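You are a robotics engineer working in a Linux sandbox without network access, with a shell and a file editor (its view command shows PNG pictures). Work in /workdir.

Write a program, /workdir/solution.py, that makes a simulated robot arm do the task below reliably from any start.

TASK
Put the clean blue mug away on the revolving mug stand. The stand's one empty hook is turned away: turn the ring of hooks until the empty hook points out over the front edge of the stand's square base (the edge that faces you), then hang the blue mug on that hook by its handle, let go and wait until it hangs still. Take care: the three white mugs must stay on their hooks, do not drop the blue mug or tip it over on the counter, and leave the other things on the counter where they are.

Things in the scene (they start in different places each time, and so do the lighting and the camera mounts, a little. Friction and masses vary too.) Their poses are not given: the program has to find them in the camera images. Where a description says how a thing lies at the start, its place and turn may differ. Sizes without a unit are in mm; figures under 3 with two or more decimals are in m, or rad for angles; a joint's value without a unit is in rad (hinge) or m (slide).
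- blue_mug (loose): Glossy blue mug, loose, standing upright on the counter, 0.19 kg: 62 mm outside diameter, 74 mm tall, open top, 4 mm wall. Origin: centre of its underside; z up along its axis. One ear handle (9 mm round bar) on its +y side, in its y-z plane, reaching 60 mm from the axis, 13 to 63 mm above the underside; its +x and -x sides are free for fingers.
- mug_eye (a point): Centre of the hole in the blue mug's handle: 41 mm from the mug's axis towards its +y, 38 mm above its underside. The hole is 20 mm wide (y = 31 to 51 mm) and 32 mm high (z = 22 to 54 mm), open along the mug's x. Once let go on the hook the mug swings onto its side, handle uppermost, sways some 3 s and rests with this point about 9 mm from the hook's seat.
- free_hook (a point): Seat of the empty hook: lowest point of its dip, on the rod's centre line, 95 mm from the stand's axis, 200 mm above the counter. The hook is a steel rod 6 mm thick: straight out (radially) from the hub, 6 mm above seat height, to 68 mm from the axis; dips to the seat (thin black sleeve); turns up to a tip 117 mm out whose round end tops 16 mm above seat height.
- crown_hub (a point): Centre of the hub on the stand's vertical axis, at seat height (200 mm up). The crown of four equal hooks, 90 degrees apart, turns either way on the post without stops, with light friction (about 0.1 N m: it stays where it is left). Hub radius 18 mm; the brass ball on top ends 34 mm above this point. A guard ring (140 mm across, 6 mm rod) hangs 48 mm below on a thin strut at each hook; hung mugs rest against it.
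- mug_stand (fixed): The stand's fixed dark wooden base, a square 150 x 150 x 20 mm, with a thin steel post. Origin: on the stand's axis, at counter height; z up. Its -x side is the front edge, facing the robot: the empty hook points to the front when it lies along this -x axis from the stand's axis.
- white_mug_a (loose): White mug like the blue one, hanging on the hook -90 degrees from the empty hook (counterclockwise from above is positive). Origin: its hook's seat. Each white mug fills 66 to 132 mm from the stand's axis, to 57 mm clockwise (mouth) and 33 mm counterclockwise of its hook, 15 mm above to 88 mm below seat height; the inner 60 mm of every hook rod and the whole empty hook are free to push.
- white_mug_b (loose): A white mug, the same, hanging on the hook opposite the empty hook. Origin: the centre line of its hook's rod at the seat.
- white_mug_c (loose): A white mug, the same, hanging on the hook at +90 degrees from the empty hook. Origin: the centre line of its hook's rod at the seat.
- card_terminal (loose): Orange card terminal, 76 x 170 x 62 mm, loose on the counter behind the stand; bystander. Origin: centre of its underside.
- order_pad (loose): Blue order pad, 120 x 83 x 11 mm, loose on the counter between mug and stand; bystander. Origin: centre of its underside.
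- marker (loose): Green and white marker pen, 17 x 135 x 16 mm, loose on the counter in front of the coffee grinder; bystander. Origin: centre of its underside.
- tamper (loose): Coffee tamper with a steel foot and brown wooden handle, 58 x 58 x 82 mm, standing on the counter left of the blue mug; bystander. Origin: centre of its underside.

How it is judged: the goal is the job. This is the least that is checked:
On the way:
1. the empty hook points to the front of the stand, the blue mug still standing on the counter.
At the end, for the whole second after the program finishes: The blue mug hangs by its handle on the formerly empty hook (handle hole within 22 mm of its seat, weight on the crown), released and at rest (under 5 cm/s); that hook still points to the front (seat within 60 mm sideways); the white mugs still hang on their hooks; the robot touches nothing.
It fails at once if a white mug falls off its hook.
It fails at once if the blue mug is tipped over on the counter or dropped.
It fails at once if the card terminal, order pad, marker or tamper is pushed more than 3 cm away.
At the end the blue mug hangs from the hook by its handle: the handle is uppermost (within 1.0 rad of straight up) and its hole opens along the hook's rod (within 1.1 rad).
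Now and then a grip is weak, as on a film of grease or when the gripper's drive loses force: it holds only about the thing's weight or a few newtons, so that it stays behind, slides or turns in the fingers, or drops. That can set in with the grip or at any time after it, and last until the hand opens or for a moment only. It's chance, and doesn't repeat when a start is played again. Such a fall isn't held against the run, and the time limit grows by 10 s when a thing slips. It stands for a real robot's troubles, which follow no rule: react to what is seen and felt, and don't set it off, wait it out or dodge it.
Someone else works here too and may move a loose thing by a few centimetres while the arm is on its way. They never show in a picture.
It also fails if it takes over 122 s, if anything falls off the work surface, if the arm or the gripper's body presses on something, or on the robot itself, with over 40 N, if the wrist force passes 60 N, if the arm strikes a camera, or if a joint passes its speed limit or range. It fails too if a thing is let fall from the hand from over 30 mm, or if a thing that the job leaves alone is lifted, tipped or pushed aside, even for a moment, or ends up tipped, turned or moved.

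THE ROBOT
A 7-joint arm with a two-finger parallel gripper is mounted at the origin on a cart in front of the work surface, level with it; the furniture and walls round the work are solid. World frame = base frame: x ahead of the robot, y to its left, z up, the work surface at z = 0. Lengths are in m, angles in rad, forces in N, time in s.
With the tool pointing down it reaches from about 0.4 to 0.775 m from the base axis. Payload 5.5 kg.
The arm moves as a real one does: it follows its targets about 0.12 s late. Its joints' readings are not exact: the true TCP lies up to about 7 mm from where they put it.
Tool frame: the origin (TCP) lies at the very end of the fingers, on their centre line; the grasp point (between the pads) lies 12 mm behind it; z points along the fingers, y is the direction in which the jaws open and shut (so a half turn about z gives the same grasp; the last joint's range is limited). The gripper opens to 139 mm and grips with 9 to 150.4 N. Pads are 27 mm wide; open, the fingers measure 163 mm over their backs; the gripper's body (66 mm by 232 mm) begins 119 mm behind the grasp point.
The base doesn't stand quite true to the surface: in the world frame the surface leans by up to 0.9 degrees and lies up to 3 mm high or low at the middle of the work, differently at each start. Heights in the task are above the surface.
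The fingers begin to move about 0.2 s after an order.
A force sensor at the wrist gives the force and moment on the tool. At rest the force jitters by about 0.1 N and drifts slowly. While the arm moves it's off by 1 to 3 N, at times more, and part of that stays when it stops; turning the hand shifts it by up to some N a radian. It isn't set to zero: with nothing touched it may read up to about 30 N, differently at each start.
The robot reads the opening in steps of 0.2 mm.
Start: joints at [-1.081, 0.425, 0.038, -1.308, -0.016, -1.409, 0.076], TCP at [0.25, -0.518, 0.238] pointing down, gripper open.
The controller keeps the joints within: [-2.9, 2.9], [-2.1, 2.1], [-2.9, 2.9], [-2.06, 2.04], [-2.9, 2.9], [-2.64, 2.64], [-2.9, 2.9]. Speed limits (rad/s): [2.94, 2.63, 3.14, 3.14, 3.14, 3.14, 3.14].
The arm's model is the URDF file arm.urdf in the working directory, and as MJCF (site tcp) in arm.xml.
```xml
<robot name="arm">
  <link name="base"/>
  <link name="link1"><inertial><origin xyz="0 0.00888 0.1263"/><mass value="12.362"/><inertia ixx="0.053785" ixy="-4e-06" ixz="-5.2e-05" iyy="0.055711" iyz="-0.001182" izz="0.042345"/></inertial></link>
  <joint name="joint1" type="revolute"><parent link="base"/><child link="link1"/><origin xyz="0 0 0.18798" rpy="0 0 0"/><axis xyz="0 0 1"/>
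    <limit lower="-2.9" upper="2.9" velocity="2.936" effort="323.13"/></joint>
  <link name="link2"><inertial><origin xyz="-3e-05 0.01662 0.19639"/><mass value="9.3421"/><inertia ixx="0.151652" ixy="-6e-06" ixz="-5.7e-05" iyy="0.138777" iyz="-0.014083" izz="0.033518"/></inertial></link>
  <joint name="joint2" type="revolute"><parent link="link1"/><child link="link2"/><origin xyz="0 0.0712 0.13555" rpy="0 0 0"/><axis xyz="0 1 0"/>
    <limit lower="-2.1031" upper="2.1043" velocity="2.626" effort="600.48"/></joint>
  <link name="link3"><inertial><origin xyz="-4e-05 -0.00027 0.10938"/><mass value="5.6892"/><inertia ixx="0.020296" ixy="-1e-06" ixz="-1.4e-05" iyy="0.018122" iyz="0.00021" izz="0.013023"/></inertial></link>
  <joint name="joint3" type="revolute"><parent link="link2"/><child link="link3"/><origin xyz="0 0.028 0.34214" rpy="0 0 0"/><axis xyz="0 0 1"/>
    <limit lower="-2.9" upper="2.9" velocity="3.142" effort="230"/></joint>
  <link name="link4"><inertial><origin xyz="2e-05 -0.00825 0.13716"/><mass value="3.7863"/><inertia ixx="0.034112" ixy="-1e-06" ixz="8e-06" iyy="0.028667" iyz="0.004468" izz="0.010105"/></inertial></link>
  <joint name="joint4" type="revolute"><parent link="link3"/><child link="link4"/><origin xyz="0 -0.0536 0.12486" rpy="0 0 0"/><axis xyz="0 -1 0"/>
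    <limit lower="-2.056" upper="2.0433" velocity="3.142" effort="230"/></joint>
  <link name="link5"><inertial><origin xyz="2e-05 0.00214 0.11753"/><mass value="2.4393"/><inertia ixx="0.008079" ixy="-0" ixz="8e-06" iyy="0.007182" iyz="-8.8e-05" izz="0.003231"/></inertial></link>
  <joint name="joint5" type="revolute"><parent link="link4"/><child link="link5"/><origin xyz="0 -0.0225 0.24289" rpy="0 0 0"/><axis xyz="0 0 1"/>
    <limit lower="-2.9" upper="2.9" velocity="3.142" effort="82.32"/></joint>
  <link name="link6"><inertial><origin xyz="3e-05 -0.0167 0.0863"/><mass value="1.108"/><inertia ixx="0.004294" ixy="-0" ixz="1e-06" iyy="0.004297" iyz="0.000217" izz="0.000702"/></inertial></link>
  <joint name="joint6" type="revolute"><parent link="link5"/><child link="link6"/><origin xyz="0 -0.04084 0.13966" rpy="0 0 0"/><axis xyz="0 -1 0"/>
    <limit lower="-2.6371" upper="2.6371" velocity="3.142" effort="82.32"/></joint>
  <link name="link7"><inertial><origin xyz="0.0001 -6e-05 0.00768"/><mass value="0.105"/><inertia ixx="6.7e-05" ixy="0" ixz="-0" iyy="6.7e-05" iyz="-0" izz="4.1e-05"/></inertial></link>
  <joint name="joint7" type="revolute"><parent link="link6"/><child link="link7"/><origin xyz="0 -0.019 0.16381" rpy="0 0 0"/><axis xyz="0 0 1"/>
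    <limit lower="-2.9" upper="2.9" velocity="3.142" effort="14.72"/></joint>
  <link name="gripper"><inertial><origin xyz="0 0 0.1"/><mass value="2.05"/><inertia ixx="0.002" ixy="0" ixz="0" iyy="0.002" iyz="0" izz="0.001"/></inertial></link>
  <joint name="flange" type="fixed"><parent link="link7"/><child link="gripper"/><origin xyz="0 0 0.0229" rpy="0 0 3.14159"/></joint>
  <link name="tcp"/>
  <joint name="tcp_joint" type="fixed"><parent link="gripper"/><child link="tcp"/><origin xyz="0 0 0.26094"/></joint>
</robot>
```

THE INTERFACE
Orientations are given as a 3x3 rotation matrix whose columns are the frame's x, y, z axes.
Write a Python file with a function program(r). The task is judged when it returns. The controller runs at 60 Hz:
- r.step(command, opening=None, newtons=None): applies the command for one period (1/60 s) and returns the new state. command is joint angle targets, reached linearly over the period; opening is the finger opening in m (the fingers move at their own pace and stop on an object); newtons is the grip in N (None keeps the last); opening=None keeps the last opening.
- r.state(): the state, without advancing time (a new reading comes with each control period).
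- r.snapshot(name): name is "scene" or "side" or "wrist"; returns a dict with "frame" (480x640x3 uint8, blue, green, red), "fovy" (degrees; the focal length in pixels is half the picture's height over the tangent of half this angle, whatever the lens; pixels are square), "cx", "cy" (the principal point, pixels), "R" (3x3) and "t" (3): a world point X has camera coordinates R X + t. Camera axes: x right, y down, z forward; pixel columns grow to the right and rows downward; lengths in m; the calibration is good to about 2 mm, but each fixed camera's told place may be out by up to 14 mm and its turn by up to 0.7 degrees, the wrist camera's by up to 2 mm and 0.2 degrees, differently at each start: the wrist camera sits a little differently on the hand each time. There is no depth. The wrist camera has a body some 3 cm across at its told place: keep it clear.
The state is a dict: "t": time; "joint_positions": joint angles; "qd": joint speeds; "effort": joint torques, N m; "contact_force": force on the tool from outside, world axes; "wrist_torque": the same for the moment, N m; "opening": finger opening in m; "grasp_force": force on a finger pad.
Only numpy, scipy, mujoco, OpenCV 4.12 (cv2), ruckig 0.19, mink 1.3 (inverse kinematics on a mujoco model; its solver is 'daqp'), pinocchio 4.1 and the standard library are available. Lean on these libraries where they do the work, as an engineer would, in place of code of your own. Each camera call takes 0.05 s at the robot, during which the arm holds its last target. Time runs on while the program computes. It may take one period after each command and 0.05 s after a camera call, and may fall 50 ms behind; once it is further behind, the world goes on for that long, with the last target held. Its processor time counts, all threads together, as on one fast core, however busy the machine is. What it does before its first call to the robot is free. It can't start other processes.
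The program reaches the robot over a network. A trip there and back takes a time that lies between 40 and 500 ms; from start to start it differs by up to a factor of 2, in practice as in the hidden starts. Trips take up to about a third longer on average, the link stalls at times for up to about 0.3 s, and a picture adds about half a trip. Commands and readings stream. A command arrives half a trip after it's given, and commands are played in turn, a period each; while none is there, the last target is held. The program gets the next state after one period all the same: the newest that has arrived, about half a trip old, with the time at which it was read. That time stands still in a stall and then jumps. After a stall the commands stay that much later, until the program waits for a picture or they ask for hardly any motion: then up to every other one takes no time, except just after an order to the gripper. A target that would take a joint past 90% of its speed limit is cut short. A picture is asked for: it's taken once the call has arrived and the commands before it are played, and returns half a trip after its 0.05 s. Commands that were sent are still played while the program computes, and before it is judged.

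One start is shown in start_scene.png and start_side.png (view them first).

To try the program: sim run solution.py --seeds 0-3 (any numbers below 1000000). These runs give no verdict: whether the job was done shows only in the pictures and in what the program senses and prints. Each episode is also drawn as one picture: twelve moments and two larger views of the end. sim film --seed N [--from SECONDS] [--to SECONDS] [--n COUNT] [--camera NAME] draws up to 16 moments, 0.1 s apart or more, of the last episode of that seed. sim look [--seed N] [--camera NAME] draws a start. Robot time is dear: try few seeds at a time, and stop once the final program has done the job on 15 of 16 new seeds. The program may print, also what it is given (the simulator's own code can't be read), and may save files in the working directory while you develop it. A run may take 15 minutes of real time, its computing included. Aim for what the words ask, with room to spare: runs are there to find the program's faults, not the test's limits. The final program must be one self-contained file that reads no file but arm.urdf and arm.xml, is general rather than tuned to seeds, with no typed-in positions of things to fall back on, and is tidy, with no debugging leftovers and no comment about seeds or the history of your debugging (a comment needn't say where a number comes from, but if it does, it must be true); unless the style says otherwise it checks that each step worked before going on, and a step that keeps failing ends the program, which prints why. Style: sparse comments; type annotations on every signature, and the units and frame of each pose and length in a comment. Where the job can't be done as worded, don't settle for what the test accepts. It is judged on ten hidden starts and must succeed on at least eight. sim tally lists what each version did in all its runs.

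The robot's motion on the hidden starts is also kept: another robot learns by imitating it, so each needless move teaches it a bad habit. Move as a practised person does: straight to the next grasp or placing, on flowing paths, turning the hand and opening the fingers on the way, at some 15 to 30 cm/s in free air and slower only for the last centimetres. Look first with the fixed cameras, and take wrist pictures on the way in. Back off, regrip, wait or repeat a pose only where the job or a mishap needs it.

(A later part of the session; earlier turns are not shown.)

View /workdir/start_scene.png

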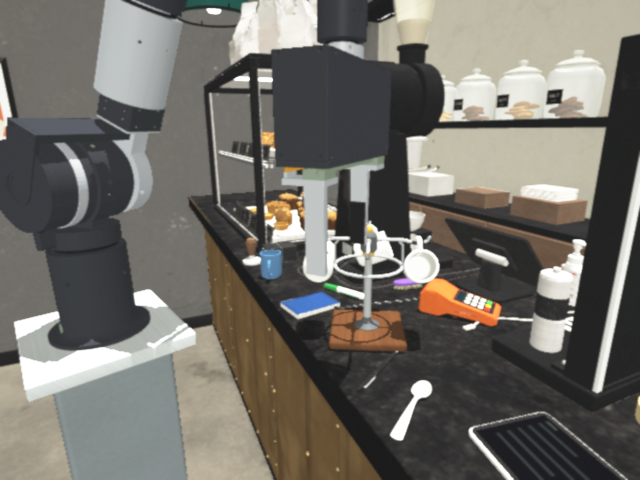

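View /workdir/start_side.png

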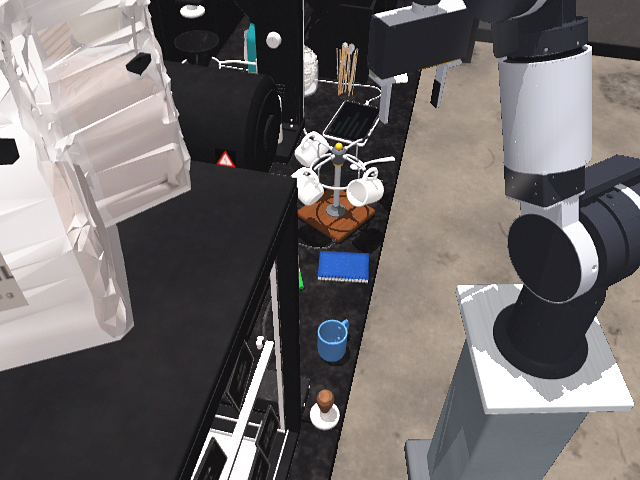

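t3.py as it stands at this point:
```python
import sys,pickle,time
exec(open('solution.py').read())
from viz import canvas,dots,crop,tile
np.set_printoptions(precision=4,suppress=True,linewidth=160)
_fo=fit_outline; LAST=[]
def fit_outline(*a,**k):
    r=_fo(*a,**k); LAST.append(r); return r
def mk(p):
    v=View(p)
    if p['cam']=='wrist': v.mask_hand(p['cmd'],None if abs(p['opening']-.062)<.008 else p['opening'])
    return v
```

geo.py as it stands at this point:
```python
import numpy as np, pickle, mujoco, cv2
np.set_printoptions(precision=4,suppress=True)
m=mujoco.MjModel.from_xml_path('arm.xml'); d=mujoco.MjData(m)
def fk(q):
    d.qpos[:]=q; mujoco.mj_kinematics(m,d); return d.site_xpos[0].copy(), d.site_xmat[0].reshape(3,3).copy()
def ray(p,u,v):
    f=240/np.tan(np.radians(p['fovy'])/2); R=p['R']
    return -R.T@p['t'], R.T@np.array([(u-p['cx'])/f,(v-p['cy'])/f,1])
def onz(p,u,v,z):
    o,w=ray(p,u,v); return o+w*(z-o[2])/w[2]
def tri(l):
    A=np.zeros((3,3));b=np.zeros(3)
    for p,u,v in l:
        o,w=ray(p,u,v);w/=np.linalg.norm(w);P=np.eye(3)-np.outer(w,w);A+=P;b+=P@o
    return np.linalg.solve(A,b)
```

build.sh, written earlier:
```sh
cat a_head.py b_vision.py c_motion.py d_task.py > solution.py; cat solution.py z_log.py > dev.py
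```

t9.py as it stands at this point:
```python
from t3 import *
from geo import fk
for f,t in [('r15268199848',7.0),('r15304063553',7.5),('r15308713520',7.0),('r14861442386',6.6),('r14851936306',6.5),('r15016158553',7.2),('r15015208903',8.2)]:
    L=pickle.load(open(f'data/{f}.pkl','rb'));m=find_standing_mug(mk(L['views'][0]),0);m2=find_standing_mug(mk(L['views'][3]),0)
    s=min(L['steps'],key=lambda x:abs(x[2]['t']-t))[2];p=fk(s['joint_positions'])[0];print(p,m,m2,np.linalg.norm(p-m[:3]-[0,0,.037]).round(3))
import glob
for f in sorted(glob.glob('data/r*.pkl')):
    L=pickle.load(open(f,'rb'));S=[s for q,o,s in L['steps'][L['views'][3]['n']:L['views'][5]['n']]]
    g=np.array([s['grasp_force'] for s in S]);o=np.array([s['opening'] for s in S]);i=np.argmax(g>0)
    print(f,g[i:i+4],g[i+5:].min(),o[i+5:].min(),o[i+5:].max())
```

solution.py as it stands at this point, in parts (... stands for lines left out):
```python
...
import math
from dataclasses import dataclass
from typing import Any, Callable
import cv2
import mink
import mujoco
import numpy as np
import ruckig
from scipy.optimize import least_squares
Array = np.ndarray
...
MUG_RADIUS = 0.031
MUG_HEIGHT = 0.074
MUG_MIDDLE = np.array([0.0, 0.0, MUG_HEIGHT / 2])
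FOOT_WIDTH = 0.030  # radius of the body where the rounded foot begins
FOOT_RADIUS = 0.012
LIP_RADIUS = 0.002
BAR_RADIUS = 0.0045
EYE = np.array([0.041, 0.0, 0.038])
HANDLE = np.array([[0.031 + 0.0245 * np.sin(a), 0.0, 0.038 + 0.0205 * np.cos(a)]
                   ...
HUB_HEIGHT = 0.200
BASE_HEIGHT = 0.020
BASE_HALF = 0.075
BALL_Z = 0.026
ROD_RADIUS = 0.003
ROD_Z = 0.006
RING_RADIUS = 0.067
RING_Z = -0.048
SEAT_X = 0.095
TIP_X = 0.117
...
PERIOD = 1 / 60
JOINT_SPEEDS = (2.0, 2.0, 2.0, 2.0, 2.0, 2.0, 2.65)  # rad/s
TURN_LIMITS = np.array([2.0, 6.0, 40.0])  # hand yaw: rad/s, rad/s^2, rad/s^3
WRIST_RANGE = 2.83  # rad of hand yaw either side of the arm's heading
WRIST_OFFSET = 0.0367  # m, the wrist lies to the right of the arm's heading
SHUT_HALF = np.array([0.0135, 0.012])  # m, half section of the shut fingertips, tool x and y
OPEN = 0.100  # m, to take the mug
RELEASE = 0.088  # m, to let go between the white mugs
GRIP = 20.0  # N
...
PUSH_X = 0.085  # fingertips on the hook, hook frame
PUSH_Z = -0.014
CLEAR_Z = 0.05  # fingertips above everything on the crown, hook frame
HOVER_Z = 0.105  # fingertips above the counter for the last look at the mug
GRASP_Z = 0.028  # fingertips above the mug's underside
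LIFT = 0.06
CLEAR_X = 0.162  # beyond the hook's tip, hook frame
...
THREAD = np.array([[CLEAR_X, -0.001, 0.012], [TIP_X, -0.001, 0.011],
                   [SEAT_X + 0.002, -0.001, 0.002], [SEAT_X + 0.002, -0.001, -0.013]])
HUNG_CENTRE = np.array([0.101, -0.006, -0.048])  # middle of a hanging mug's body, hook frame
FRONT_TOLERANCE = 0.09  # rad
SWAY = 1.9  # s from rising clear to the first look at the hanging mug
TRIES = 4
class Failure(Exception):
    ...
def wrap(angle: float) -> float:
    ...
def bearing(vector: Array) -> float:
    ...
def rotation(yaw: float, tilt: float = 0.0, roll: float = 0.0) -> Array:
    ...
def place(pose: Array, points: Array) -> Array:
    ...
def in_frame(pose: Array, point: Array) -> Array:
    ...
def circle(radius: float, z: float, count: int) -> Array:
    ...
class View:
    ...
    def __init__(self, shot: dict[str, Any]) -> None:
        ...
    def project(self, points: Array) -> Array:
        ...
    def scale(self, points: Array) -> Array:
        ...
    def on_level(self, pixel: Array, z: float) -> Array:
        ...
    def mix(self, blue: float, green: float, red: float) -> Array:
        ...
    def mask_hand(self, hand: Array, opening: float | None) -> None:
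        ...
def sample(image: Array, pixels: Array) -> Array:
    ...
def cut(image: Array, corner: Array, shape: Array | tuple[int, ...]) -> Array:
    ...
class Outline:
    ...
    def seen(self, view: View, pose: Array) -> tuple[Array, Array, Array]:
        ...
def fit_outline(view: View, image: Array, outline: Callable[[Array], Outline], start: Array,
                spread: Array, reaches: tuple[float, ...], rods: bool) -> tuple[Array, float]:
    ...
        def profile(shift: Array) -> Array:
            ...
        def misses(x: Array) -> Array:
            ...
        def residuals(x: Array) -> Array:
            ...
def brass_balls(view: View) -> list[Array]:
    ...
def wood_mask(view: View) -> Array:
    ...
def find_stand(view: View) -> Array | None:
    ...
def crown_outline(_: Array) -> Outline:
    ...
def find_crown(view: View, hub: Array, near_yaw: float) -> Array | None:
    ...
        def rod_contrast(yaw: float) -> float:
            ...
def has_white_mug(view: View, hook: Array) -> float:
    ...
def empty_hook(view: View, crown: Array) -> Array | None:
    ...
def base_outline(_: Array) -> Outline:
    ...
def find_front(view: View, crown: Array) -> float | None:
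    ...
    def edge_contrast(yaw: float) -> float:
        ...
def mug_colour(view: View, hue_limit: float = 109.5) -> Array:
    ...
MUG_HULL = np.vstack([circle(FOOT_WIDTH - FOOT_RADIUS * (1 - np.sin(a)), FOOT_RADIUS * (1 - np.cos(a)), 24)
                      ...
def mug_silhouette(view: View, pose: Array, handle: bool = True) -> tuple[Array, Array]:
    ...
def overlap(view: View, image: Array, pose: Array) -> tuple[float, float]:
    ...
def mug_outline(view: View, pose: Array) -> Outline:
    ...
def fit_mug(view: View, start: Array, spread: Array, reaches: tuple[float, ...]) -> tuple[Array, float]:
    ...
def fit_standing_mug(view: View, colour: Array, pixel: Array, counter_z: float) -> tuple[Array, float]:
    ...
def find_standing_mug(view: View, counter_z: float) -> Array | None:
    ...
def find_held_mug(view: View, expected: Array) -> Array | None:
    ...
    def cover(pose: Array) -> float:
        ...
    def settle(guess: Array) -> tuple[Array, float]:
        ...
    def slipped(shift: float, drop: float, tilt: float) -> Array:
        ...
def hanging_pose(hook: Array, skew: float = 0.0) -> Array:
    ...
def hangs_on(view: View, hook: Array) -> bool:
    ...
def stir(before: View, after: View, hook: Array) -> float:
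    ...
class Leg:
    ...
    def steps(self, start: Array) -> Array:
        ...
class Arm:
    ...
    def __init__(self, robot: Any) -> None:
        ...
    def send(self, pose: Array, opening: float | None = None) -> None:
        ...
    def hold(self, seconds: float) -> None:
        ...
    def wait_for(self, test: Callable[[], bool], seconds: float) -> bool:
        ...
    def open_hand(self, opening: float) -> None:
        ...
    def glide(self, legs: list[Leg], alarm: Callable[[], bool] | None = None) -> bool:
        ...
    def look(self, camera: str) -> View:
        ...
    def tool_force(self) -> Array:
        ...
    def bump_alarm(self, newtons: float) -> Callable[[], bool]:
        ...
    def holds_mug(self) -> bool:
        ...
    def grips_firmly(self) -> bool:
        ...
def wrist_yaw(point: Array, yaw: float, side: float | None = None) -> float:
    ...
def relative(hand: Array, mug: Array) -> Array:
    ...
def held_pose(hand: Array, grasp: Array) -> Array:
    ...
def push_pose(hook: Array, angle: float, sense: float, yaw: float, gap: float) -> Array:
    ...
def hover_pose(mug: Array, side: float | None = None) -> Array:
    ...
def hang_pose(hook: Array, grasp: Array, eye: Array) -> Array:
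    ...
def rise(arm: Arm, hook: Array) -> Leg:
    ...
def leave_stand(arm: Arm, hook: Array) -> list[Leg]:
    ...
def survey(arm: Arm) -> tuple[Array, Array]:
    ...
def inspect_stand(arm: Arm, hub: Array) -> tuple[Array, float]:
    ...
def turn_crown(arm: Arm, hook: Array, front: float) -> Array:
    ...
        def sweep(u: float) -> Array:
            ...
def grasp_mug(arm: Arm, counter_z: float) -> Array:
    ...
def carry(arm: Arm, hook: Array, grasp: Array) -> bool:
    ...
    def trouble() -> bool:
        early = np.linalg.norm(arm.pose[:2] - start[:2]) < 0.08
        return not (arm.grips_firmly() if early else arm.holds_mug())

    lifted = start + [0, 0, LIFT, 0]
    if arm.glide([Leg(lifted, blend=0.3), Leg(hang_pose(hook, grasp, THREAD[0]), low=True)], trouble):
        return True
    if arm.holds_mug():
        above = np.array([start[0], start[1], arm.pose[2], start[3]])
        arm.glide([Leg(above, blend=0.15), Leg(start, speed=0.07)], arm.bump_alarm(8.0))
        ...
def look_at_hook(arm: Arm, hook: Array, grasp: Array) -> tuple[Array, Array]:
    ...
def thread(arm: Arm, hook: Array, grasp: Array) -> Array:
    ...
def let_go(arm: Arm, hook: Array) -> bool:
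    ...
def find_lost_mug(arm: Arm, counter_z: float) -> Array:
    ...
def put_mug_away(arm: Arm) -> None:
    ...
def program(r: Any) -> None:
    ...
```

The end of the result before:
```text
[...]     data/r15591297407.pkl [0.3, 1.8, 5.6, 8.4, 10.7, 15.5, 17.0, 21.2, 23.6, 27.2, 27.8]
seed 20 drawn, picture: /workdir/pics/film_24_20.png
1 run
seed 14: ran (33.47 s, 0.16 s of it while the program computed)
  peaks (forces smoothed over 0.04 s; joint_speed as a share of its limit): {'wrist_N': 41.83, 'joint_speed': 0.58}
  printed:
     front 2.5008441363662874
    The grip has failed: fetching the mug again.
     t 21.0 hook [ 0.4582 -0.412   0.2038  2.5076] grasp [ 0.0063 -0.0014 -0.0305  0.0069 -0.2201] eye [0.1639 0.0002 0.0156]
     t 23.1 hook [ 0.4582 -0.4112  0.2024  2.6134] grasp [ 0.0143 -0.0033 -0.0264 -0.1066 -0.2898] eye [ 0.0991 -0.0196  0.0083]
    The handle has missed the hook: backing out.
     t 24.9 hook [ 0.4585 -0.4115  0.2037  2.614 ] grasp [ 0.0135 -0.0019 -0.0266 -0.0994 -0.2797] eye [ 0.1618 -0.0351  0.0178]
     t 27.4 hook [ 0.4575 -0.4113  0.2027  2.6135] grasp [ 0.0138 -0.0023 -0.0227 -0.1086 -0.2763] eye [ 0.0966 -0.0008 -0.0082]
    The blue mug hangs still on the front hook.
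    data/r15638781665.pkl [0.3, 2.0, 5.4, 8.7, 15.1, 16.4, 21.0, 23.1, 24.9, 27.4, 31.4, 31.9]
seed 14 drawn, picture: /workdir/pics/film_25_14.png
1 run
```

```bash
cd /workdir; cat > t13.py <<'E'
from t3 import *
L=pickle.load(open('data/r15638781665.pkl','rb'))
from geo import fk
F=[(s['t'],fk(s['joint_positions']),s['contact_force'],s['opening'],s['grasp_force']) for q,o,s in L['steps']]
f0=F[0][1][1].T@F[0][2]
for t,(p,R),f,o,g in F[::4]:
    d=f-R@f0
    if np.linalg.norm(d)>7: print(round(t,2),p,d,o,round(g,1))
ims=[]
for f,idx in (('r15638781665',(4,6,7,9)),('r15591297407',(5,7,8,9))):
    V=pickle.load(open(f'data/{f}.pkl','rb'))['views'];ims+=[V[i]['frame'][60:340,80:560] for i in idx]
cv2.imwrite('m.png',tile(ims,4))
E
python t13.py
```

View /workdir/m.png

```text
3.11 [ 0.4661 -0.4986  0.2486] [ 6.714  -3.8777 -0.3398] 0.00046 0.0
3.9 [ 0.4545 -0.5014  0.1842] [ 7.4073  0.9731 -1.2441] 0.00046 1.0
3.97 [ 0.4452 -0.501   0.185 ] [ 7.5574 -0.2712 -0.0632] 0.00046 1.4
4.11 [ 0.425  -0.4966  0.1864] [ 7.4156  0.978  -1.2325] 0.00046 2.1
10.37 [0.481  0.0665 0.0266] [-6.8842  5.31    5.4289] 0.06003 26.0
13.44 [0.4812 0.0664 0.0294] [-4.3282 12.2494 34.9351] 0.0598 19.9
13.46 [0.4813 0.0664 0.0289] [-6.8999 10.6019 39.0279] 0.0598 19.9
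13.53 [0.4813 0.0664 0.0276] [-8.0916  8.6266 39.7325] 0.0598 19.9
13.65 [0.4813 0.0664 0.0273] [-9.498   9.2854 41.4214] 0.0598 19.9
18.02 [0.481  0.0669 0.0269] [-2.3789  3.2375  8.4705] 0.0598 19.9
18.09 [0.481  0.0669 0.0269] [-2.2566  3.0016  7.9145] 0.0598 20.0
18.16 [0.481  0.0669 0.0269] [-2.3878  2.9124  7.9291] 0.0598 20.0
18.23 [0.481  0.0669 0.0269] [-2.2669  2.8047  7.8398] 0.0598 20.0
18.28 [0.481  0.0669 0.0269] [-2.3348  3.0146  7.8113] 0.0598 20.0
18.35 [0.481  0.0669 0.0269] [-2.3066  2.9048  7.8178] 0.0598 20.0
18.41 [0.481  0.0669 0.0269] [-2.2181  2.8148  7.3716] 0.0598 20.0
21.78 [ 0.3649 -0.2759  0.2013] [-0.2037  6.6402 -2.3003] 0.0598 20.0
21.85 [ 0.3703 -0.2765  0.201 ] [-0.2867  6.6736 -3.1553] 0.0598 20.0
22.31 [ 0.3968 -0.3002  0.1995] [-12.7748  13.1503   2.4685] 0.0598 20.0
22.38 [ 0.3981 -0.3021  0.1975] [-13.5099  15.1851  -0.3047] 0.06026 20.0
22.45 [ 0.4007 -0.3049  0.1953] [-14.0511  15.239   -3.6806] 0.060950000000000004 20.1
```

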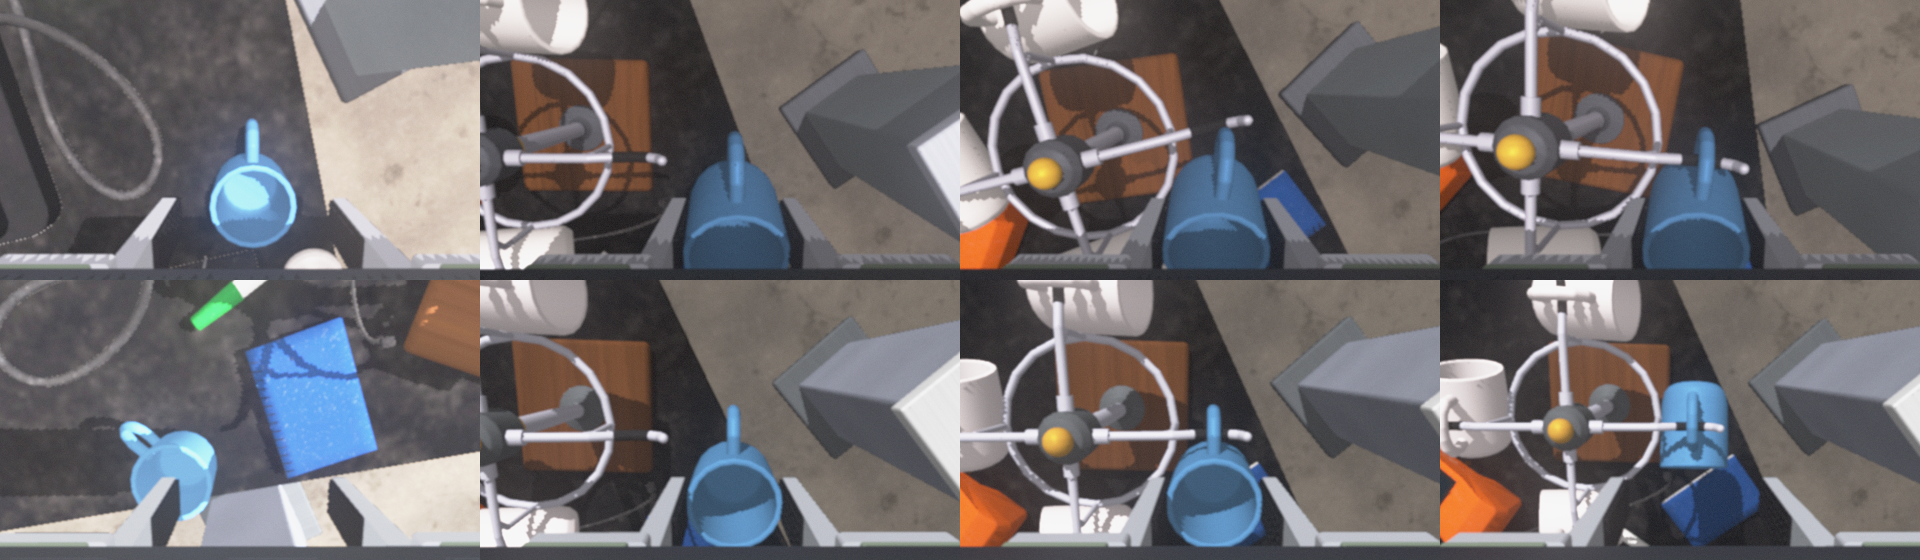

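```bash
cd /workdir; sed -i 's/        arm.glide(\[Leg(above, blend=0.15), Leg(start, speed=0.07)\], arm.bump_alarm(8.0))/        down = Leg(start + [0, 0, 0.005, 0], speed=0.07)\n        arm.glide([Leg(above, blend=0.15), down], arm.bump_alarm(8.0))/' d_task.py; sh build.sh
cat > t14.py <<'E'
import pickle,glob,numpy as np
from geo import fk
for f in sorted(glob.glob('data/r*.pkl'))[:-2]:
    L=pickle.load(open(f,'rb'));V=L['views'];o=[]
    for a,b in((V[1]['n'],V[2]['n']),(V[3]['n'],V[3]['n']+70),(V[4]['n'],V[5]['n']-8)):
        F=np.array([fk(s['joint_positions'])[1].T@s['contact_force'] for q,_,s in L['steps'][a:b]]);o.append(np.linalg.norm(F-F[0],axis=1).max())
    print(np.round(o,1),end=' ')
E
python t14.py; cat solution.py; awk 'length>110' solution.py
```

```text
[6.3 1.5 1.4] [5.  1.6 2.6] [4.5 2.2 1.6] [5.1 2.3 1.8] [6.4 3.2 2.1] [6.8 2.6 1.5] [6.  2.2 2.6] [5.3 1.9 2. ] [4.7 2.9 2.4] [6.6 2.  1.4] [5.5 2.5 2.1] [6.2 2.9 1.5] [5.3 2.9 1.5] [6.  2.6 1.8] [5.1 2.8 1.6] [7.8 2.5 1.7] [7.4 2.  1.2] [5.6 3.  2.2] [6.1 2.2 2. ] """Turn the mug stand's empty hook to the front and hang the blue mug on it.

Lengths are in m, angles in rad, forces in N and times in s. Frames:
  world  the robot's base frame.
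  tool   origin at the fingertips, z along the fingers, y along the jaws, camera on its +x side.
  mug    origin at the centre of its underside, z up its axis, x towards the handle.
  hook   origin at the crown's hub, x out along the empty hook, z up.
A pose is (x, y, z, yaw) in the world frame. The hand always points down and its yaw is that of
the tool's x axis. A mug's pose has a fifth entry, its tilt about the jaws' axis.
"""
import math
from dataclasses import dataclass
from typing import Any, Callable

import cv2
import mink
import mujoco
import numpy as np
import ruckig
from scipy.optimize import least_squares

Array = np.ndarray
cv2.setNumThreads(1)

# Mug: m, mug frame.
MUG_RADIUS = 0.031
MUG_HEIGHT = 0.074
MUG_MIDDLE = np.array([0.0, 0.0, MUG_HEIGHT / 2])
FOOT_WIDTH = 0.030  # radius of the body where the rounded foot begins
FOOT_RADIUS = 0.012
LIP_RADIUS = 0.002
BAR_RADIUS = 0.0045
EYE = np.array([0.041, 0.0, 0.038])
HANDLE = np.array([[0.031 + 0.0245 * np.sin(a), 0.0, 0.038 + 0.0205 * np.cos(a)]
                   for a in np.linspace(0.0, np.pi, 19)])

# Stand: m; the two heights are above the counter, the rest is in the hook frame.
HUB_HEIGHT = 0.200
BASE_HEIGHT = 0.020
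BASE_HALF = 0.075
BALL_Z = 0.026
ROD_RADIUS = 0.003
ROD_Z = 0.006
RING_RADIUS = 0.067
RING_Z = -0.048
SEAT_X = 0.095
TIP_X = 0.117

# Robot.
PERIOD = 1 / 60
JOINT_SPEEDS = (2.0, 2.0, 2.0, 2.0, 2.0, 2.0, 2.65)  # rad/s
TURN_LIMITS = np.array([2.0, 6.0, 40.0])  # hand yaw: rad/s, rad/s^2, rad/s^3
WRIST_RANGE = 2.83  # rad of hand yaw either side of the arm's heading
WRIST_OFFSET = 0.0367  # m, the wrist lies to the right of the arm's heading
SHUT_HALF = np.array([0.0135, 0.012])  # m, half section of the shut fingertips, tool x and y
OPEN = 0.100  # m, to take the mug
RELEASE = 0.088  # m, to let go between the white mugs
GRIP = 20.0  # N

# Plan: m.
PUSH_X = 0.085  # fingertips on the hook, hook frame
PUSH_Z = -0.014
CLEAR_Z = 0.05  # fingertips above everything on the crown, hook frame
HOVER_Z = 0.105  # fingertips above the counter for the last look at the mug
GRASP_Z = 0.028  # fingertips above the mug's underside
LIFT = 0.06
CLEAR_X = 0.162  # beyond the hook's tip, hook frame
# Way of the handle's eye on to the hook, hook frame: before the tip, at it, over the seat, seated.
THREAD = np.array([[CLEAR_X, -0.001, 0.012], [TIP_X, -0.001, 0.011],
                   [SEAT_X + 0.002, -0.001, 0.002], [SEAT_X + 0.002, -0.001, -0.013]])
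HUNG_CENTRE = np.array([0.101, -0.006, -0.048])  # middle of a hanging mug's body, hook frame
FRONT_TOLERANCE = 0.09  # rad
SWAY = 1.9  # s from rising clear to the first look at the hanging mug
TRIES = 4


class Failure(Exception):
    """A step that could not be made to work."""


def wrap(angle: float) -> float:
    return (angle + np.pi) % (2 * np.pi) - np.pi


def bearing(vector: Array) -> float:
    return float(np.arctan2(vector[1], vector[0]))


def rotation(yaw: float, tilt: float = 0.0, roll: float = 0.0) -> Array:
    """Turns about z, the new y and the new x."""
    c, s, ct, st, cr, sr = (f(a) for a in (yaw, tilt, roll) for f in (math.cos, math.sin))
    return np.array([[c * ct, c * st * sr - s * cr, c * st * cr + s * sr],
                     [s * ct, s * st * sr + c * cr, s * st * cr - c * sr],
                     [-st, ct * sr, ct * cr]])


def place(pose: Array, points: Array) -> Array:
    """Points (m) from the frame of `pose` into the world frame."""
    return np.asarray(points) @ rotation(*pose[3:]).T + pose[:3]


def in_frame(pose: Array, point: Array) -> Array:
    """A point (m) from the world frame into the frame of `pose`."""
    return (point[:3] - pose[:3]) @ rotation(*pose[3:])


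def circle(radius: float, z: float, count: int) -> Array:
    """Points (m) on a level circle about a frame's z axis."""
    a = np.linspace(0.0, 2 * np.pi, count, endpoint=False)
    return np.column_stack([radius * np.cos(a), radius * np.sin(a), np.full(count, z)])


class View:
    """A picture with its calibration. Points are in m in the world frame."""

    def __init__(self, shot: dict[str, Any]) -> None:
        self.frame = np.asarray(shot["frame"])
        self.R, self.t = np.asarray(shot["R"]), np.asarray(shot["t"])
        self.focal = self.frame.shape[0] / 2 / np.tan(np.radians(shot["fovy"]) / 2)
        self.centre = np.array([shot["cx"], shot["cy"]])
        self.origin = -self.R.T @ self.t
        self.hsv = cv2.cvtColor(cv2.blur(self.frame, (3, 3)), cv2.COLOR_BGR2HSV)
        self.clear = np.ones(self.frame.shape[:2], np.float32)

    def project(self, points: Array) -> Array:
        local = points @ self.R.T + self.t
        return self.focal * local[..., :2] / local[..., 2:] + self.centre

    def scale(self, points: Array) -> Array:
        """Pixels per m at the points."""
        return self.focal / (points @ self.R[2] + self.t[2])

    def on_level(self, pixel: Array, z: float) -> Array:
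        ray = self.R.T @ np.append((np.asarray(pixel) - self.centre) / self.focal, 1.0)
        return self.origin + ray * (z - self.origin[2]) / ray[2]

    def mix(self, blue: float, green: float, red: float) -> Array:
        mixed = self.frame.astype(np.float32) @ np.array([blue, green, red], np.float32)
        return cv2.GaussianBlur(mixed, (0, 0), 0.7)

    def mask_hand(self, hand: Array, opening: float | None) -> None:
        """Mark what the gripper at pose `hand` hides: its body and, if `opening` (m) is given, its fingers."""
        parts = [[(x, y, z) for x, z in ((0.029, 0.13), (-0.033, 0.2)) for y in (-0.12, 0.12)]]
        for side in () if opening is None else (-1, 1):
            parts.append([(x, side * (opening / 2 + y), z) for x in (-0.016, 0.016)
                          for y in (-0.002, 0.015) for z in (-0.002, 0.13)])
        for corners in parts:
            pixels = self.project(place(hand, np.array(corners)))
            cv2.fillConvexPoly(self.clear, cv2.convexHull(pixels.round().astype(np.int32)), 0.0)


def sample(image: Array, pixels: Array) -> Array:
    grid = np.asarray(pixels, np.float32).reshape(-1, pixels.shape[-2], 2)
    return cv2.remap(image, grid, None, cv2.INTER_LINEAR).reshape(pixels.shape[:-1])


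def cut(image: Array, corner: Array, shape: Array | tuple[int, ...]) -> Array:
    """A window of `shape` (rows, columns) from pixel `corner`, zero beyond the picture."""
    shift = np.array([[1.0, 0.0, -corner[0]], [0.0, 1.0, -corner[1]]])
    return cv2.warpAffine(image, shift, (int(shape[1]), int(shape[0])), flags=cv2.INTER_NEAREST)


@dataclass
class Outline:
    """Lines of a model: points and tangents in its own frame, with a radius (m) about each."""
    points: Array
    tangents: Array
    radius: Array

    def seen(self, view: View, pose: Array) -> tuple[Array, Array, Array]:
        """Pixels, unit normals (left of the tangent as seen) and radii in pixels."""
        world = place(pose, self.points)
        pixels = view.project(world)
        along = view.project(place(pose, self.points + 1e-3 * self.tangents)) - pixels
        along /= np.linalg.norm(along, axis=1, keepdims=True) + 1e-9
        return pixels, along[:, ::-1] * [1, -1], self.radius * view.scale(world)


def fit_outline(view: View, image: Array, outline: Callable[[Array], Outline], start: Array,
                spread: Array, reaches: tuple[float, ...], rods: bool) -> tuple[Array, float]:
    """Pull a model's pose onto bright rods, or onto edges that darken along the normals.

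    `spread` is how far each entry may be from `start`, `reaches` the search widths in pixels.
    Returns the pose and the share of the visible outline that was matched.
    """
    pose, matched = np.array(start, float), 0.0
    for reach in reaches:
        model = outline(pose)
        pixels, normals, radii = model.seen(view, pose)
        steps = np.arange(-reach, reach + 0.01, 0.25)

        def profile(shift: Array) -> Array:
            offsets = steps + shift[:, None]
            return sample(image, pixels[:, None] + offsets[..., None] * normals[:, None])

        response = np.maximum(profile(radii - 1) - profile(radii + 1), 0)
        if rods:
            response = np.sqrt(response * np.maximum(profile(1 - radii) - profile(-1 - radii), 0))
        visible = sample(view.clear, pixels + radii[:, None] * normals) > 0.99
        if visible.sum() < 12:
            return pose, 0.0
        best = response.argmax(axis=1)
        strength = response.max(axis=1)
        typical = max(float(np.percentile(strength[visible], 60)), 4.0)
        weight = np.minimum(strength / typical, 1.0)
        weight *= visible & (weight > 0.2) & (best > 0) & (best < len(steps) - 1)
        found = pixels + steps[best, None] * normals

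        def misses(x: Array) -> Array:
            world = place(x, model.points)
            swell = 0.0 if rods else model.radius * view.scale(world) - radii
            return np.sum((view.project(world) - found) * normals, axis=1) + swell

        def residuals(x: Array) -> Array:
            soft = max(0.6, reach / 5)
            miss = misses(x)
            robust = np.sign(miss) * soft * np.sqrt(np.log1p((miss / soft) ** 2))
            return np.concatenate([weight * robust, (x - start) / spread])

        pose = least_squares(residuals, pose, x_scale=spread, method="lm", xtol=1e-4,
                             ftol=1e-3, max_nfev=60).x
        matched = float(np.sum((weight > 0) & (np.abs(misses(pose)) < 1.2)) / visible.sum())
    return pose, matched


def brass_balls(view: View) -> list[Array]:
    """Where the round yellow spots would lie at the height of the stand's ball (m, world)."""
    mask = cv2.inRange(view.hsv, (14, 95, 70), (34, 255, 255))
    _, _, stats, centres = cv2.connectedComponentsWithStats(mask)
    spots = []
    for (_, _, width, height, area), centre in zip(stats[1:], centres[1:]):
        point = view.on_level(centre, HUB_HEIGHT + BALL_Z)
        size = 0.016 * view.scale(point)
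        if 0.5 * size < min(width, height) and max(width, height) < 1.6 * size:
            spots.append((abs(np.log(area / (np.pi / 4 * size ** 2))), point))
    return [point for _, point in sorted(spots, key=lambda spot: spot[0])]


def wood_mask(view: View) -> Array:
    return (cv2.inRange(view.hsv, (3, 80, 30), (17, 255, 255)) > 0).astype(np.float32)


def find_stand(view: View) -> Array | None:
    """Rough place of the hub (m, world): a brass ball with the wooden base below it."""
    wood = wood_mask(view)
    disc = np.vstack([circle(radius, BASE_HEIGHT, 24) for radius in (0.035, 0.05, 0.065)])
    best, most = None, 0.2
    for ball in brass_balls(view):
        share = sample(wood, view.project(disc + ball * [1, 1, 0])).mean()
        if share > most and 0.3 < np.hypot(*ball[:2]) < 0.9:
            best, most = ball - [0, 0, BALL_Z], share
    return best


def crown_outline(_: Array) -> Outline:
    ring = circle(RING_RADIUS, RING_Z, 47)
    spokes = np.repeat(circle(1.0, 0.0, 4), 10, axis=0)
    rods = spokes * np.tile(np.linspace(0.034, 0.068, 10), 4)[:, None] + [0, 0, ROD_Z]
    tangents = np.vstack([np.cross([0, 0, 1], ring) / RING_RADIUS, spokes])
    return Outline(np.vstack([ring, rods]), tangents, np.full(len(tangents), ROD_RADIUS))


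def find_crown(view: View, hub: Array, near_yaw: float) -> Array | None:
    """Pose of the crown near `hub` (m, world), along the hook closest to `near_yaw`."""
    grey = np.sqrt(view.mix(255.0, 0.0, 0.0))  # steel stands out from the wood in blue
    model = crown_outline(hub)
    balls = [b for b in brass_balls(view) if np.linalg.norm(b[:2] - hub[:2]) < 0.06]
    for centre in balls[:2] + [hub]:
        def rod_contrast(yaw: float) -> float:
            pixels, normals, radii = model.seen(view, np.array([*centre[:2], hub[2], yaw]))
            flank = 2 * radii[:, None] * normals
            sides = np.maximum(sample(grey, pixels + flank), sample(grey, pixels - flank))
            return float(np.clip(sample(grey, pixels) - sides, 0, 40)[47:].sum())

        yaw = max(near_yaw + np.radians(np.arange(-45, 45, 2)), key=rod_contrast)
        start = np.array([*centre[:2], hub[2], yaw, 0.0, 0.0])
        spread = np.array([0.02, 0.02, 0.02, 0.2, 0.02, 0.02])
        pose, matched = fit_outline(view, grey, crown_outline, start, spread, (7, 4, 3), rods=True)
        if matched > 0.45 and abs(pose[2] - HUB_HEIGHT) < 0.025:
            return pose[:4]
    return None


def has_white_mug(view: View, hook: Array) -> float:
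    """How much (0 to 1) of the place under `hook` looks like a white mug."""
    spot = np.vstack([circle(radius, 0.0, 16) for radius in (0.008, 0.014, 0.019)])
    spot += HUNG_CENTRE - [0.007, 0.004, 0.0]
    pixels = view.project(place(hook, spot))
    saturation, value = (sample(view.hsv[..., k].astype(np.float32), pixels) for k in (1, 2))
    white = np.clip((value - 70) / 60, 0, 1) * np.clip((50 - saturation) / 25, 0, 1)
    clear = sample(view.clear, pixels)
    return float((white @ clear + 2) / (clear.sum() + 3))


def empty_hook(view: View, crown: Array) -> Array | None:
    """The crown's pose turned to the one hook without a white mug under it."""
    poses = [crown + [0, 0, 0, k * np.pi / 2] for k in range(4)]
    shares = [has_white_mug(view, pose) for pose in poses]
    first, second = np.argsort(shares)[:2]
    return poses[first] if shares[second] - shares[first] > 0.15 else None


def base_outline(_: Array) -> Outline:
    outward = np.repeat(circle(1.0, 0.0, 4), 20, axis=0)
    tangents = np.cross(outward, [0, 0, 1])
    points = BASE_HALF * outward + np.tile(np.linspace(-0.066, 0.066, 20), 4)[:, None] * tangents
    return Outline(points, tangents, np.zeros(len(points)))


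def find_front(view: View, crown: Array) -> float | None:
    """World yaw of the outward normal of the base's edge that faces the robot."""
    wood, model = wood_mask(view), base_outline(crown)
    top = crown[:3] + [0, 0, BASE_HEIGHT - HUB_HEIGHT]
    to_robot = bearing(-crown)

    def edge_contrast(yaw: float) -> float:
        pixels, normals, _ = model.seen(view, np.append(top, yaw))
        step = sample(wood, pixels - 3 * normals) - sample(wood, pixels + 3 * normals)
        return float(step.sum())

    yaw = max(to_robot + np.radians(np.arange(-45, 45, 2)), key=edge_contrast)
    pose, matched = fit_outline(view, view.mix(-1.0, 0.0, 1.0), base_outline, np.append(top, yaw),
                                np.array([0.004, 0.004, 0.003, 0.1]), (4, 2.5), rods=False)
    return float(pose[3]) if matched > 0.25 else None


def mug_colour(view: View, hue_limit: float = 109.5) -> Array:
< truncated lines 328-520 >
...mink.ConfigurationLimit(model, min_distance_from_limits=0.02),
                       mink.VelocityLimit(model, {f"joint{i}": top for i, top in enumerate(JOINT_SPEEDS, 1)})]
        self.robot = robot
        self.state = robot.state()
        self.joints.update(np.array(self.state["joint_positions"]))
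        tool = self.joints.get_transform_frame_to_world("tcp", "site").as_matrix()
        self.pose = np.append(tool[:3, 3], bearing(tool[:3, 0]))

    def send(self, pose: Array, opening: float | None = None) -> None:
        down = mink.SO3.from_matrix(rotation(pose[3]) @ np.diag([1.0, -1.0, -1.0]))
        self.reach.set_target(mink.SE3.from_rotation_and_translation(down, pose[:3]))
        speeds = mink.solve_ik(self.joints, [self.reach, self.elbow_up], PERIOD, "daqp",
                               damping=1e-7, limits=self.limits)
        self.joints.integrate_inplace(speeds, PERIOD)
        self.pose = pose
        self.state = self.robot.step(self.joints.q, opening=opening,
                                     newtons=None if opening is None else GRIP)

    def hold(self, seconds: float) -> None:
        for _ in range(round(seconds / PERIOD)):
            self.send(self.pose)

    def wait_for(self, test: Callable[[], bool], seconds: float) -> bool:
        deadline = self.state["t"] + seconds
        while not test() and self.state["t"] < deadline:
            self.send(self.pose)
        return test()

    def open_hand(self, opening: float) -> None:
        self.send(self.pose, opening)
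        if not self.wait_for(lambda: self.state["opening"] > opening - 0.012, 3.0):
            raise Failure("the fingers do not open")

    def glide(self, legs: list[Leg], alarm: Callable[[], bool] | None = None) -> bool:
        """Run the legs as one flowing move. If `alarm` goes off, brake and return False."""
        steps, openings = np.zeros((0, 4)), {}
        start, first = self.pose, 0
        for leg in legs:
            own = leg.steps(start)
            steps = np.pad(steps, ((0, max(first + len(own) - len(steps), 0)), (0, 0)))
            steps[first:first + len(own)] += own
            if leg.opening is not None:
                openings[first + min(round(leg.opening_after / PERIOD), len(own) - 1)] = leg.opening
            start, first = leg.goal, first + max(len(own) - round(leg.blend / PERIOD), 0)
        for tick, step in enumerate(steps):
            self.send(self.pose + step, openings.get(tick))
            if alarm is not None and alarm():
                for share in np.linspace(1.0, 0.0, 9)[1:]:
                    self.send(self.pose + share * step)
                return False
        return True

    def look(self, camera: str) -> View:
        if camera == "wrist":
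            self.hold(0.1)
        view = View(self.robot.snapshot(camera))
        self.state = self.robot.state()
        if camera == "wrist":
            view.mask_hand(self.pose, None if self.holds_mug() else self.state["opening"])
        return view

    def tool_force(self) -> Array:
        """Wrist force (N) in the tool frame, where the sensor's offset stays put."""
        self.readings.update(np.array(self.state["joint_positions"]))
        tool = self.readings.get_transform_frame_to_world("tcp", "site")
        return tool.rotation().as_matrix().T @ self.state["contact_force"]

    def bump_alarm(self, newtons: float) -> Callable[[], bool]:
        """A test for the wrist force having changed by `newtons` from now."""
        rest = self.tool_force()
        return lambda: bool(np.linalg.norm(self.tool_force() - rest) > newtons)

    def holds_mug(self) -> bool:
        return abs(self.state["opening"] - 2 * MUG_RADIUS) < 0.008

    def grips_firmly(self) -> bool:
        return self.holds_mug() and self.state["grasp_force"] > 0.5 * GRIP


def wrist_yaw(point: Array, yaw: float, side: float | None = None) -> float:
    """The hand yaw closest to `yaw` that the wrist can take at `point` (m, world).

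    If the hand is at yaw `side`, it stops at the wrist's limit where that is nearly as good as
    going the long way round.
    """
    heading = bearing(point) + np.arcsin(WRIST_OFFSET / np.hypot(*point[:2]))
    turn = wrap(yaw - heading)
    if side is not None:
        short_way = side - heading + wrap(yaw - side)
        turn = short_way if abs(short_way) < WRIST_RANGE + 0.45 else turn
    return float(heading + np.clip(turn, -WRIST_RANGE, WRIST_RANGE))


def relative(hand: Array, mug: Array) -> Array:
    """A grasp: the mug's pose in the frame of the hand's pose (at the fingertips, z up)."""
    return np.array([*in_frame(hand, mug), wrap(mug[3] - hand[3]), mug[4]])


def held_pose(hand: Array, grasp: Array) -> Array:
    """The mug's pose in the world frame."""
    return np.array([*place(hand, grasp[:3]), hand[3] + grasp[3], grasp[4]])


def push_pose(hook: Array, angle: float, sense: float, yaw: float, gap: float) -> Array:
    """Hand pose with the shut fingers `gap` (m) behind the hook when it points along `angle`."""
    across = np.abs([np.sin(angle - yaw), np.cos(angle - yaw)]) @ SHUT_HALF
    offset = [PUSH_X, -sense * (across + ROD_RADIUS + gap), PUSH_Z]  # m, hook frame
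    return np.append(place(np.append(hook[:3], angle), offset), yaw)


def hover_pose(mug: Array, side: float | None = None) -> Array:
    """Hand pose over the mug, with the camera on the handle's side."""
    return np.array([mug[0], mug[1], mug[2] + HOVER_Z, wrist_yaw(mug, mug[3], side)])


def hang_pose(hook: Array, grasp: Array, eye: Array) -> Array:
    """Hand pose that puts the handle's eye at `eye` (m, hook frame), the mug clockwise of it."""
    yaw = wrist_yaw(hook, hook[3] + np.pi / 2 - grasp[3])
    return np.append(place(hook, eye) - rotation(yaw) @ place(grasp, EYE), yaw)


def rise(arm: Arm, hook: Array) -> Leg:
    """Straight up until the fingertips are above everything on the crown."""
    goal = arm.pose.copy()
    goal[2] = max(goal[2], hook[2] + CLEAR_Z)
    return Leg(goal, blend=0.2)


def leave_stand(arm: Arm, hook: Array) -> list[Leg]:
    """Out along the empty hook until the fingers are past its tip, if they are not already."""
    x, y, z = in_frame(hook, arm.pose)  # m, hook frame
    if x >= CLEAR_X - 0.01 or abs(y) > CLEAR_X:
        return []
    return [Leg(np.append(place(hook, [CLEAR_X, 1.5 * y, max(z, 0.015)]), arm.pose[3]), blend=0.3)]


def survey(arm: Arm) -> tuple[Array, Array]:
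    """Rough hub position (m, world) and mug pose from the fixed cameras."""
    hub = mug = None
    for camera in ("side", "scene") * 2:
        view = arm.look(camera)
        hub = find_stand(view) if hub is None else hub
        mug = find_standing_mug(view, 0.0) if mug is None else mug
        if hub is not None and mug is not None:
            return hub, mug
    raise Failure(f"the fixed cameras do not show the {'stand' if hub is None else 'blue mug'}")


def inspect_stand(arm: Arm, hub: Array) -> tuple[Array, float]:
    """Move over `hub` (m, world); return the empty hook's pose and the yaw of the stand's front."""
    back = bearing(arm.pose[:3] - hub)
    yaw = wrist_yaw(hub, bearing(hub) + wrap(back + np.pi - bearing(hub)) / 2)
    for attempt in range(TRIES):
        over = hub + rotation(back + 0.35 * attempt) @ [0.105, 0.0, 0.095]  # m, world
        arm.glide([Leg(np.append(over, yaw), opening=0.0)])
        view = arm.look("wrist")
        crown = find_crown(view, hub, 0.0)
        if crown is not None:
            hook, front = empty_hook(view, crown), find_front(view, crown)
            if hook is not None and front is not None:
                return hook, front
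    raise Failure("cannot make out the empty hook and the stand's front")


def turn_crown(arm: Arm, hook: Array, front: float) -> Array:
    """Push the empty hook round to yaw `front` with the shut fingers; return its pose."""
    for attempt in range(TRIES):
        turn, yaw = wrap(front - hook[3]), arm.pose[3]

        def sweep(u: float) -> Array:
            return push_pose(hook, hook[3] + u * turn, np.sign(turn), yaw, 0.011 * (1 - u))

        legs = [Leg(sweep(0.0) + [0, 0, CLEAR_Z - PUSH_Z, 0], blend=0.3),
                Leg(sweep(0.0), speed=0.2, blend=0.12),
                Leg(sweep(1.0), speed=0.15, curve=sweep)]
        done = arm.glide([rise(arm, hook), *legs] if attempt else legs, arm.bump_alarm(14.0))
        view = arm.look("wrist")
        seen = find_crown(view, hook[:3], front) if done else None
        if seen is None or has_white_mug(view, seen) > 0.7:
            arm.glide([rise(arm, hook)])
            seen = inspect_stand(arm, hook[:3])[0]
        hook = seen
        if abs(wrap(front - hook[3])) < FRONT_TOLERANCE:
            return hook
    raise Failure("the empty hook does not come to the front")


def grasp_mug(arm: Arm, counter_z: float) -> Array:
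    """From above the mug, take it by its sides; return the grasp. `counter_z`: m, world."""
    wider = arm.pose + np.append(rotation(arm.pose[3]) @ [-0.03, 0.0, 0.035], 0.0)
    for _ in range(2 * TRIES):
        mug = find_standing_mug(arm.look("wrist"), counter_z)
        if mug is None:
            arm.glide([Leg(wider)])
            continue
        over = hover_pose(mug, arm.pose[3])
        if np.linalg.norm(over[:2] - arm.pose[:2]) > 0.06 or abs(over[3] - arm.pose[3]) > 0.8:
            arm.glide([Leg(over)])
            continue
        down = over + [0, 0, GRASP_Z - HOVER_Z, 0]
        if arm.glide([Leg(over, blend=0.25), Leg(down, speed=0.16)], arm.bump_alarm(10.0)):
            arm.send(arm.pose, opening=0.0)
            arm.wait_for(lambda: arm.state["opening"] < 2 * MUG_RADIUS + 0.004, 2.5)
            if arm.wait_for(arm.grips_firmly, 0.25):
                return relative(arm.pose, mug)
        print("No firm hold on the mug: trying again.")
        arm.open_hand(OPEN)
        arm.glide([Leg(over)])
    raise Failure("cannot find and grasp the blue mug")


def carry(arm: Arm, hook: Array, grasp: Array) -> bool:
    """Lift the mug and bring its handle before the hook's tip.

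    False if the mug is lost on the way, or was put back because the grip weakened early on.
    """
    start = arm.pose

    def trouble() -> bool:
        early = np.linalg.norm(arm.pose[:2] - start[:2]) < 0.08
        return not (arm.grips_firmly() if early else arm.holds_mug())

    lifted = start + [0, 0, LIFT, 0]
    if arm.glide([Leg(lifted, blend=0.3), Leg(hang_pose(hook, grasp, THREAD[0]), low=True)], trouble):
        return True
    if arm.holds_mug():
        above = np.array([start[0], start[1], arm.pose[2], start[3]])
        down = Leg(start + [0, 0, 0.005, 0], speed=0.07)
        arm.glide([Leg(above, blend=0.15), down], arm.bump_alarm(8.0))
        arm.open_hand(OPEN)
    arm.glide([Leg(np.array([*arm.pose[:2], max(arm.pose[2], lifted[2]), arm.pose[3]]))])
    return False


def look_at_hook(arm: Arm, hook: Array, grasp: Array) -> tuple[Array, Array]:
    """The hook's pose and the grasp as it is now, both from one wrist picture."""
    for _ in range(TRIES):
        view = arm.look("wrist")
        if not arm.holds_mug():
            return hook, grasp
        seen = find_crown(view, hook[:3], hook[3])
        mug = find_held_mug(view, held_pose(arm.pose, grasp))
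        if seen is not None and mug is not None:
            return seen, relative(arm.pose, mug)
    raise Failure("cannot make out the hook and the handle")


def thread(arm: Arm, hook: Array, grasp: Array) -> Array:
    """Slip the handle over the hook and into its seat, unless the mug leaves the hand first.

    Returns the hook's pose.
    """
    way_out: list[Leg] = []
    for _ in range(2 * TRIES):
        hook, grasp = look_at_hook(arm, hook, grasp)
        x, y, z = in_frame(hook, place(held_pose(arm.pose, grasp), EYE))  # m, hook frame
        on_rod = x < TIP_X and abs(y) < 0.009 and -0.021 < z < 0.018
        if not arm.holds_mug() or (on_rod and abs(x - SEAT_X) < 0.009 and z < -0.005):
            return hook
        way = [hang_pose(hook, grasp, eye) for eye in THREAD]
        legs = [Leg(way[2], speed=0.06, blend=0.15), Leg(way[3], speed=0.04)]
        if not on_rod:
            if way_out:
                print("The handle has missed the hook: backing out.")
                arm.glide(way_out if x < TIP_X else way_out[1:])
                way_out = []
                continue
            way_out = [Leg(pose, speed=0.08, blend=0.15) for pose in (way[1], way[0])]
            legs.insert(0, Leg(way[1], speed=0.1, blend=0.22))
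            if np.linalg.norm(way[0][:3] - arm.pose[:3]) > 0.01:
                legs.insert(0, Leg(way[0], blend=0.25))
        bumped = arm.bump_alarm(8.0)
        arm.glide(legs, lambda: bumped() or not arm.holds_mug())
    raise Failure("cannot get the handle on to the hook")


def let_go(arm: Arm, hook: Array) -> bool:
    """Open, rise clear and wait for the mug to hang still; False if it is not on the hook."""
    arm.open_hand(RELEASE)
    arm.glide([rise(arm, hook)])
    arm.hold(SWAY)
    before, misses = None, 0
    for _ in range(20):
        view = arm.look("wrist")
        if not hangs_on(view, hook):
            misses += 1
            if misses == 3:
                return False
        elif before is not None and stir(before, view, hook) < 0.025:
            return True
        before = view
    raise Failure("the mug does not stop swinging")


def find_lost_mug(arm: Arm, counter_z: float) -> Array:
    """Pose of the mug after a slip. `counter_z`: m, world."""
    arm.open_hand(OPEN)
    for camera in ("wrist", "side", "scene"):
        mug = find_standing_mug(arm.look(camera), counter_z)
        if mug is not None:
            return mug
    raise Failure("the blue mug has slipped and is not to be seen standing on the counter")


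def put_mug_away(arm: Arm) -> None:
    hub, mug = survey(arm)
    hook, front = inspect_stand(arm, hub)
    hook = turn_crown(arm, hook, front)
    counter_z = hook[2] - HUB_HEIGHT  # m, world
    for _ in range(TRIES):
        mug[2] = counter_z
        fetch = Leg(hover_pose(mug, arm.pose[3]), opening=OPEN, opening_after=0.5, low=True)
        arm.glide([*leave_stand(arm, hook), fetch])
        grasp = grasp_mug(arm, counter_z)
        if carry(arm, hook, grasp):
            hook = thread(arm, hook, grasp)
            if let_go(arm, hook):
                if abs(wrap(front - hook[3])) > 4 * FRONT_TOLERANCE:
                    raise Failure("the mug hangs, but its hook has been knocked away from the front")
                return
        print("The grip has failed: fetching the mug again.")
        mug = find_lost_mug(arm, counter_z)
    raise Failure("the blue mug keeps slipping out of the hand")


def program(r: Any) -> None:
    try:
        put_mug_away(Arm(r))
    except Failure as reason:
        print(f"Stopped: {reason}.")
    else:
        print("The blue mug hangs still on the front hook.")
        """Mark what the gripper at pose `hand` hides: its body and, if `opening` (m) is given, its fingers."""
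```

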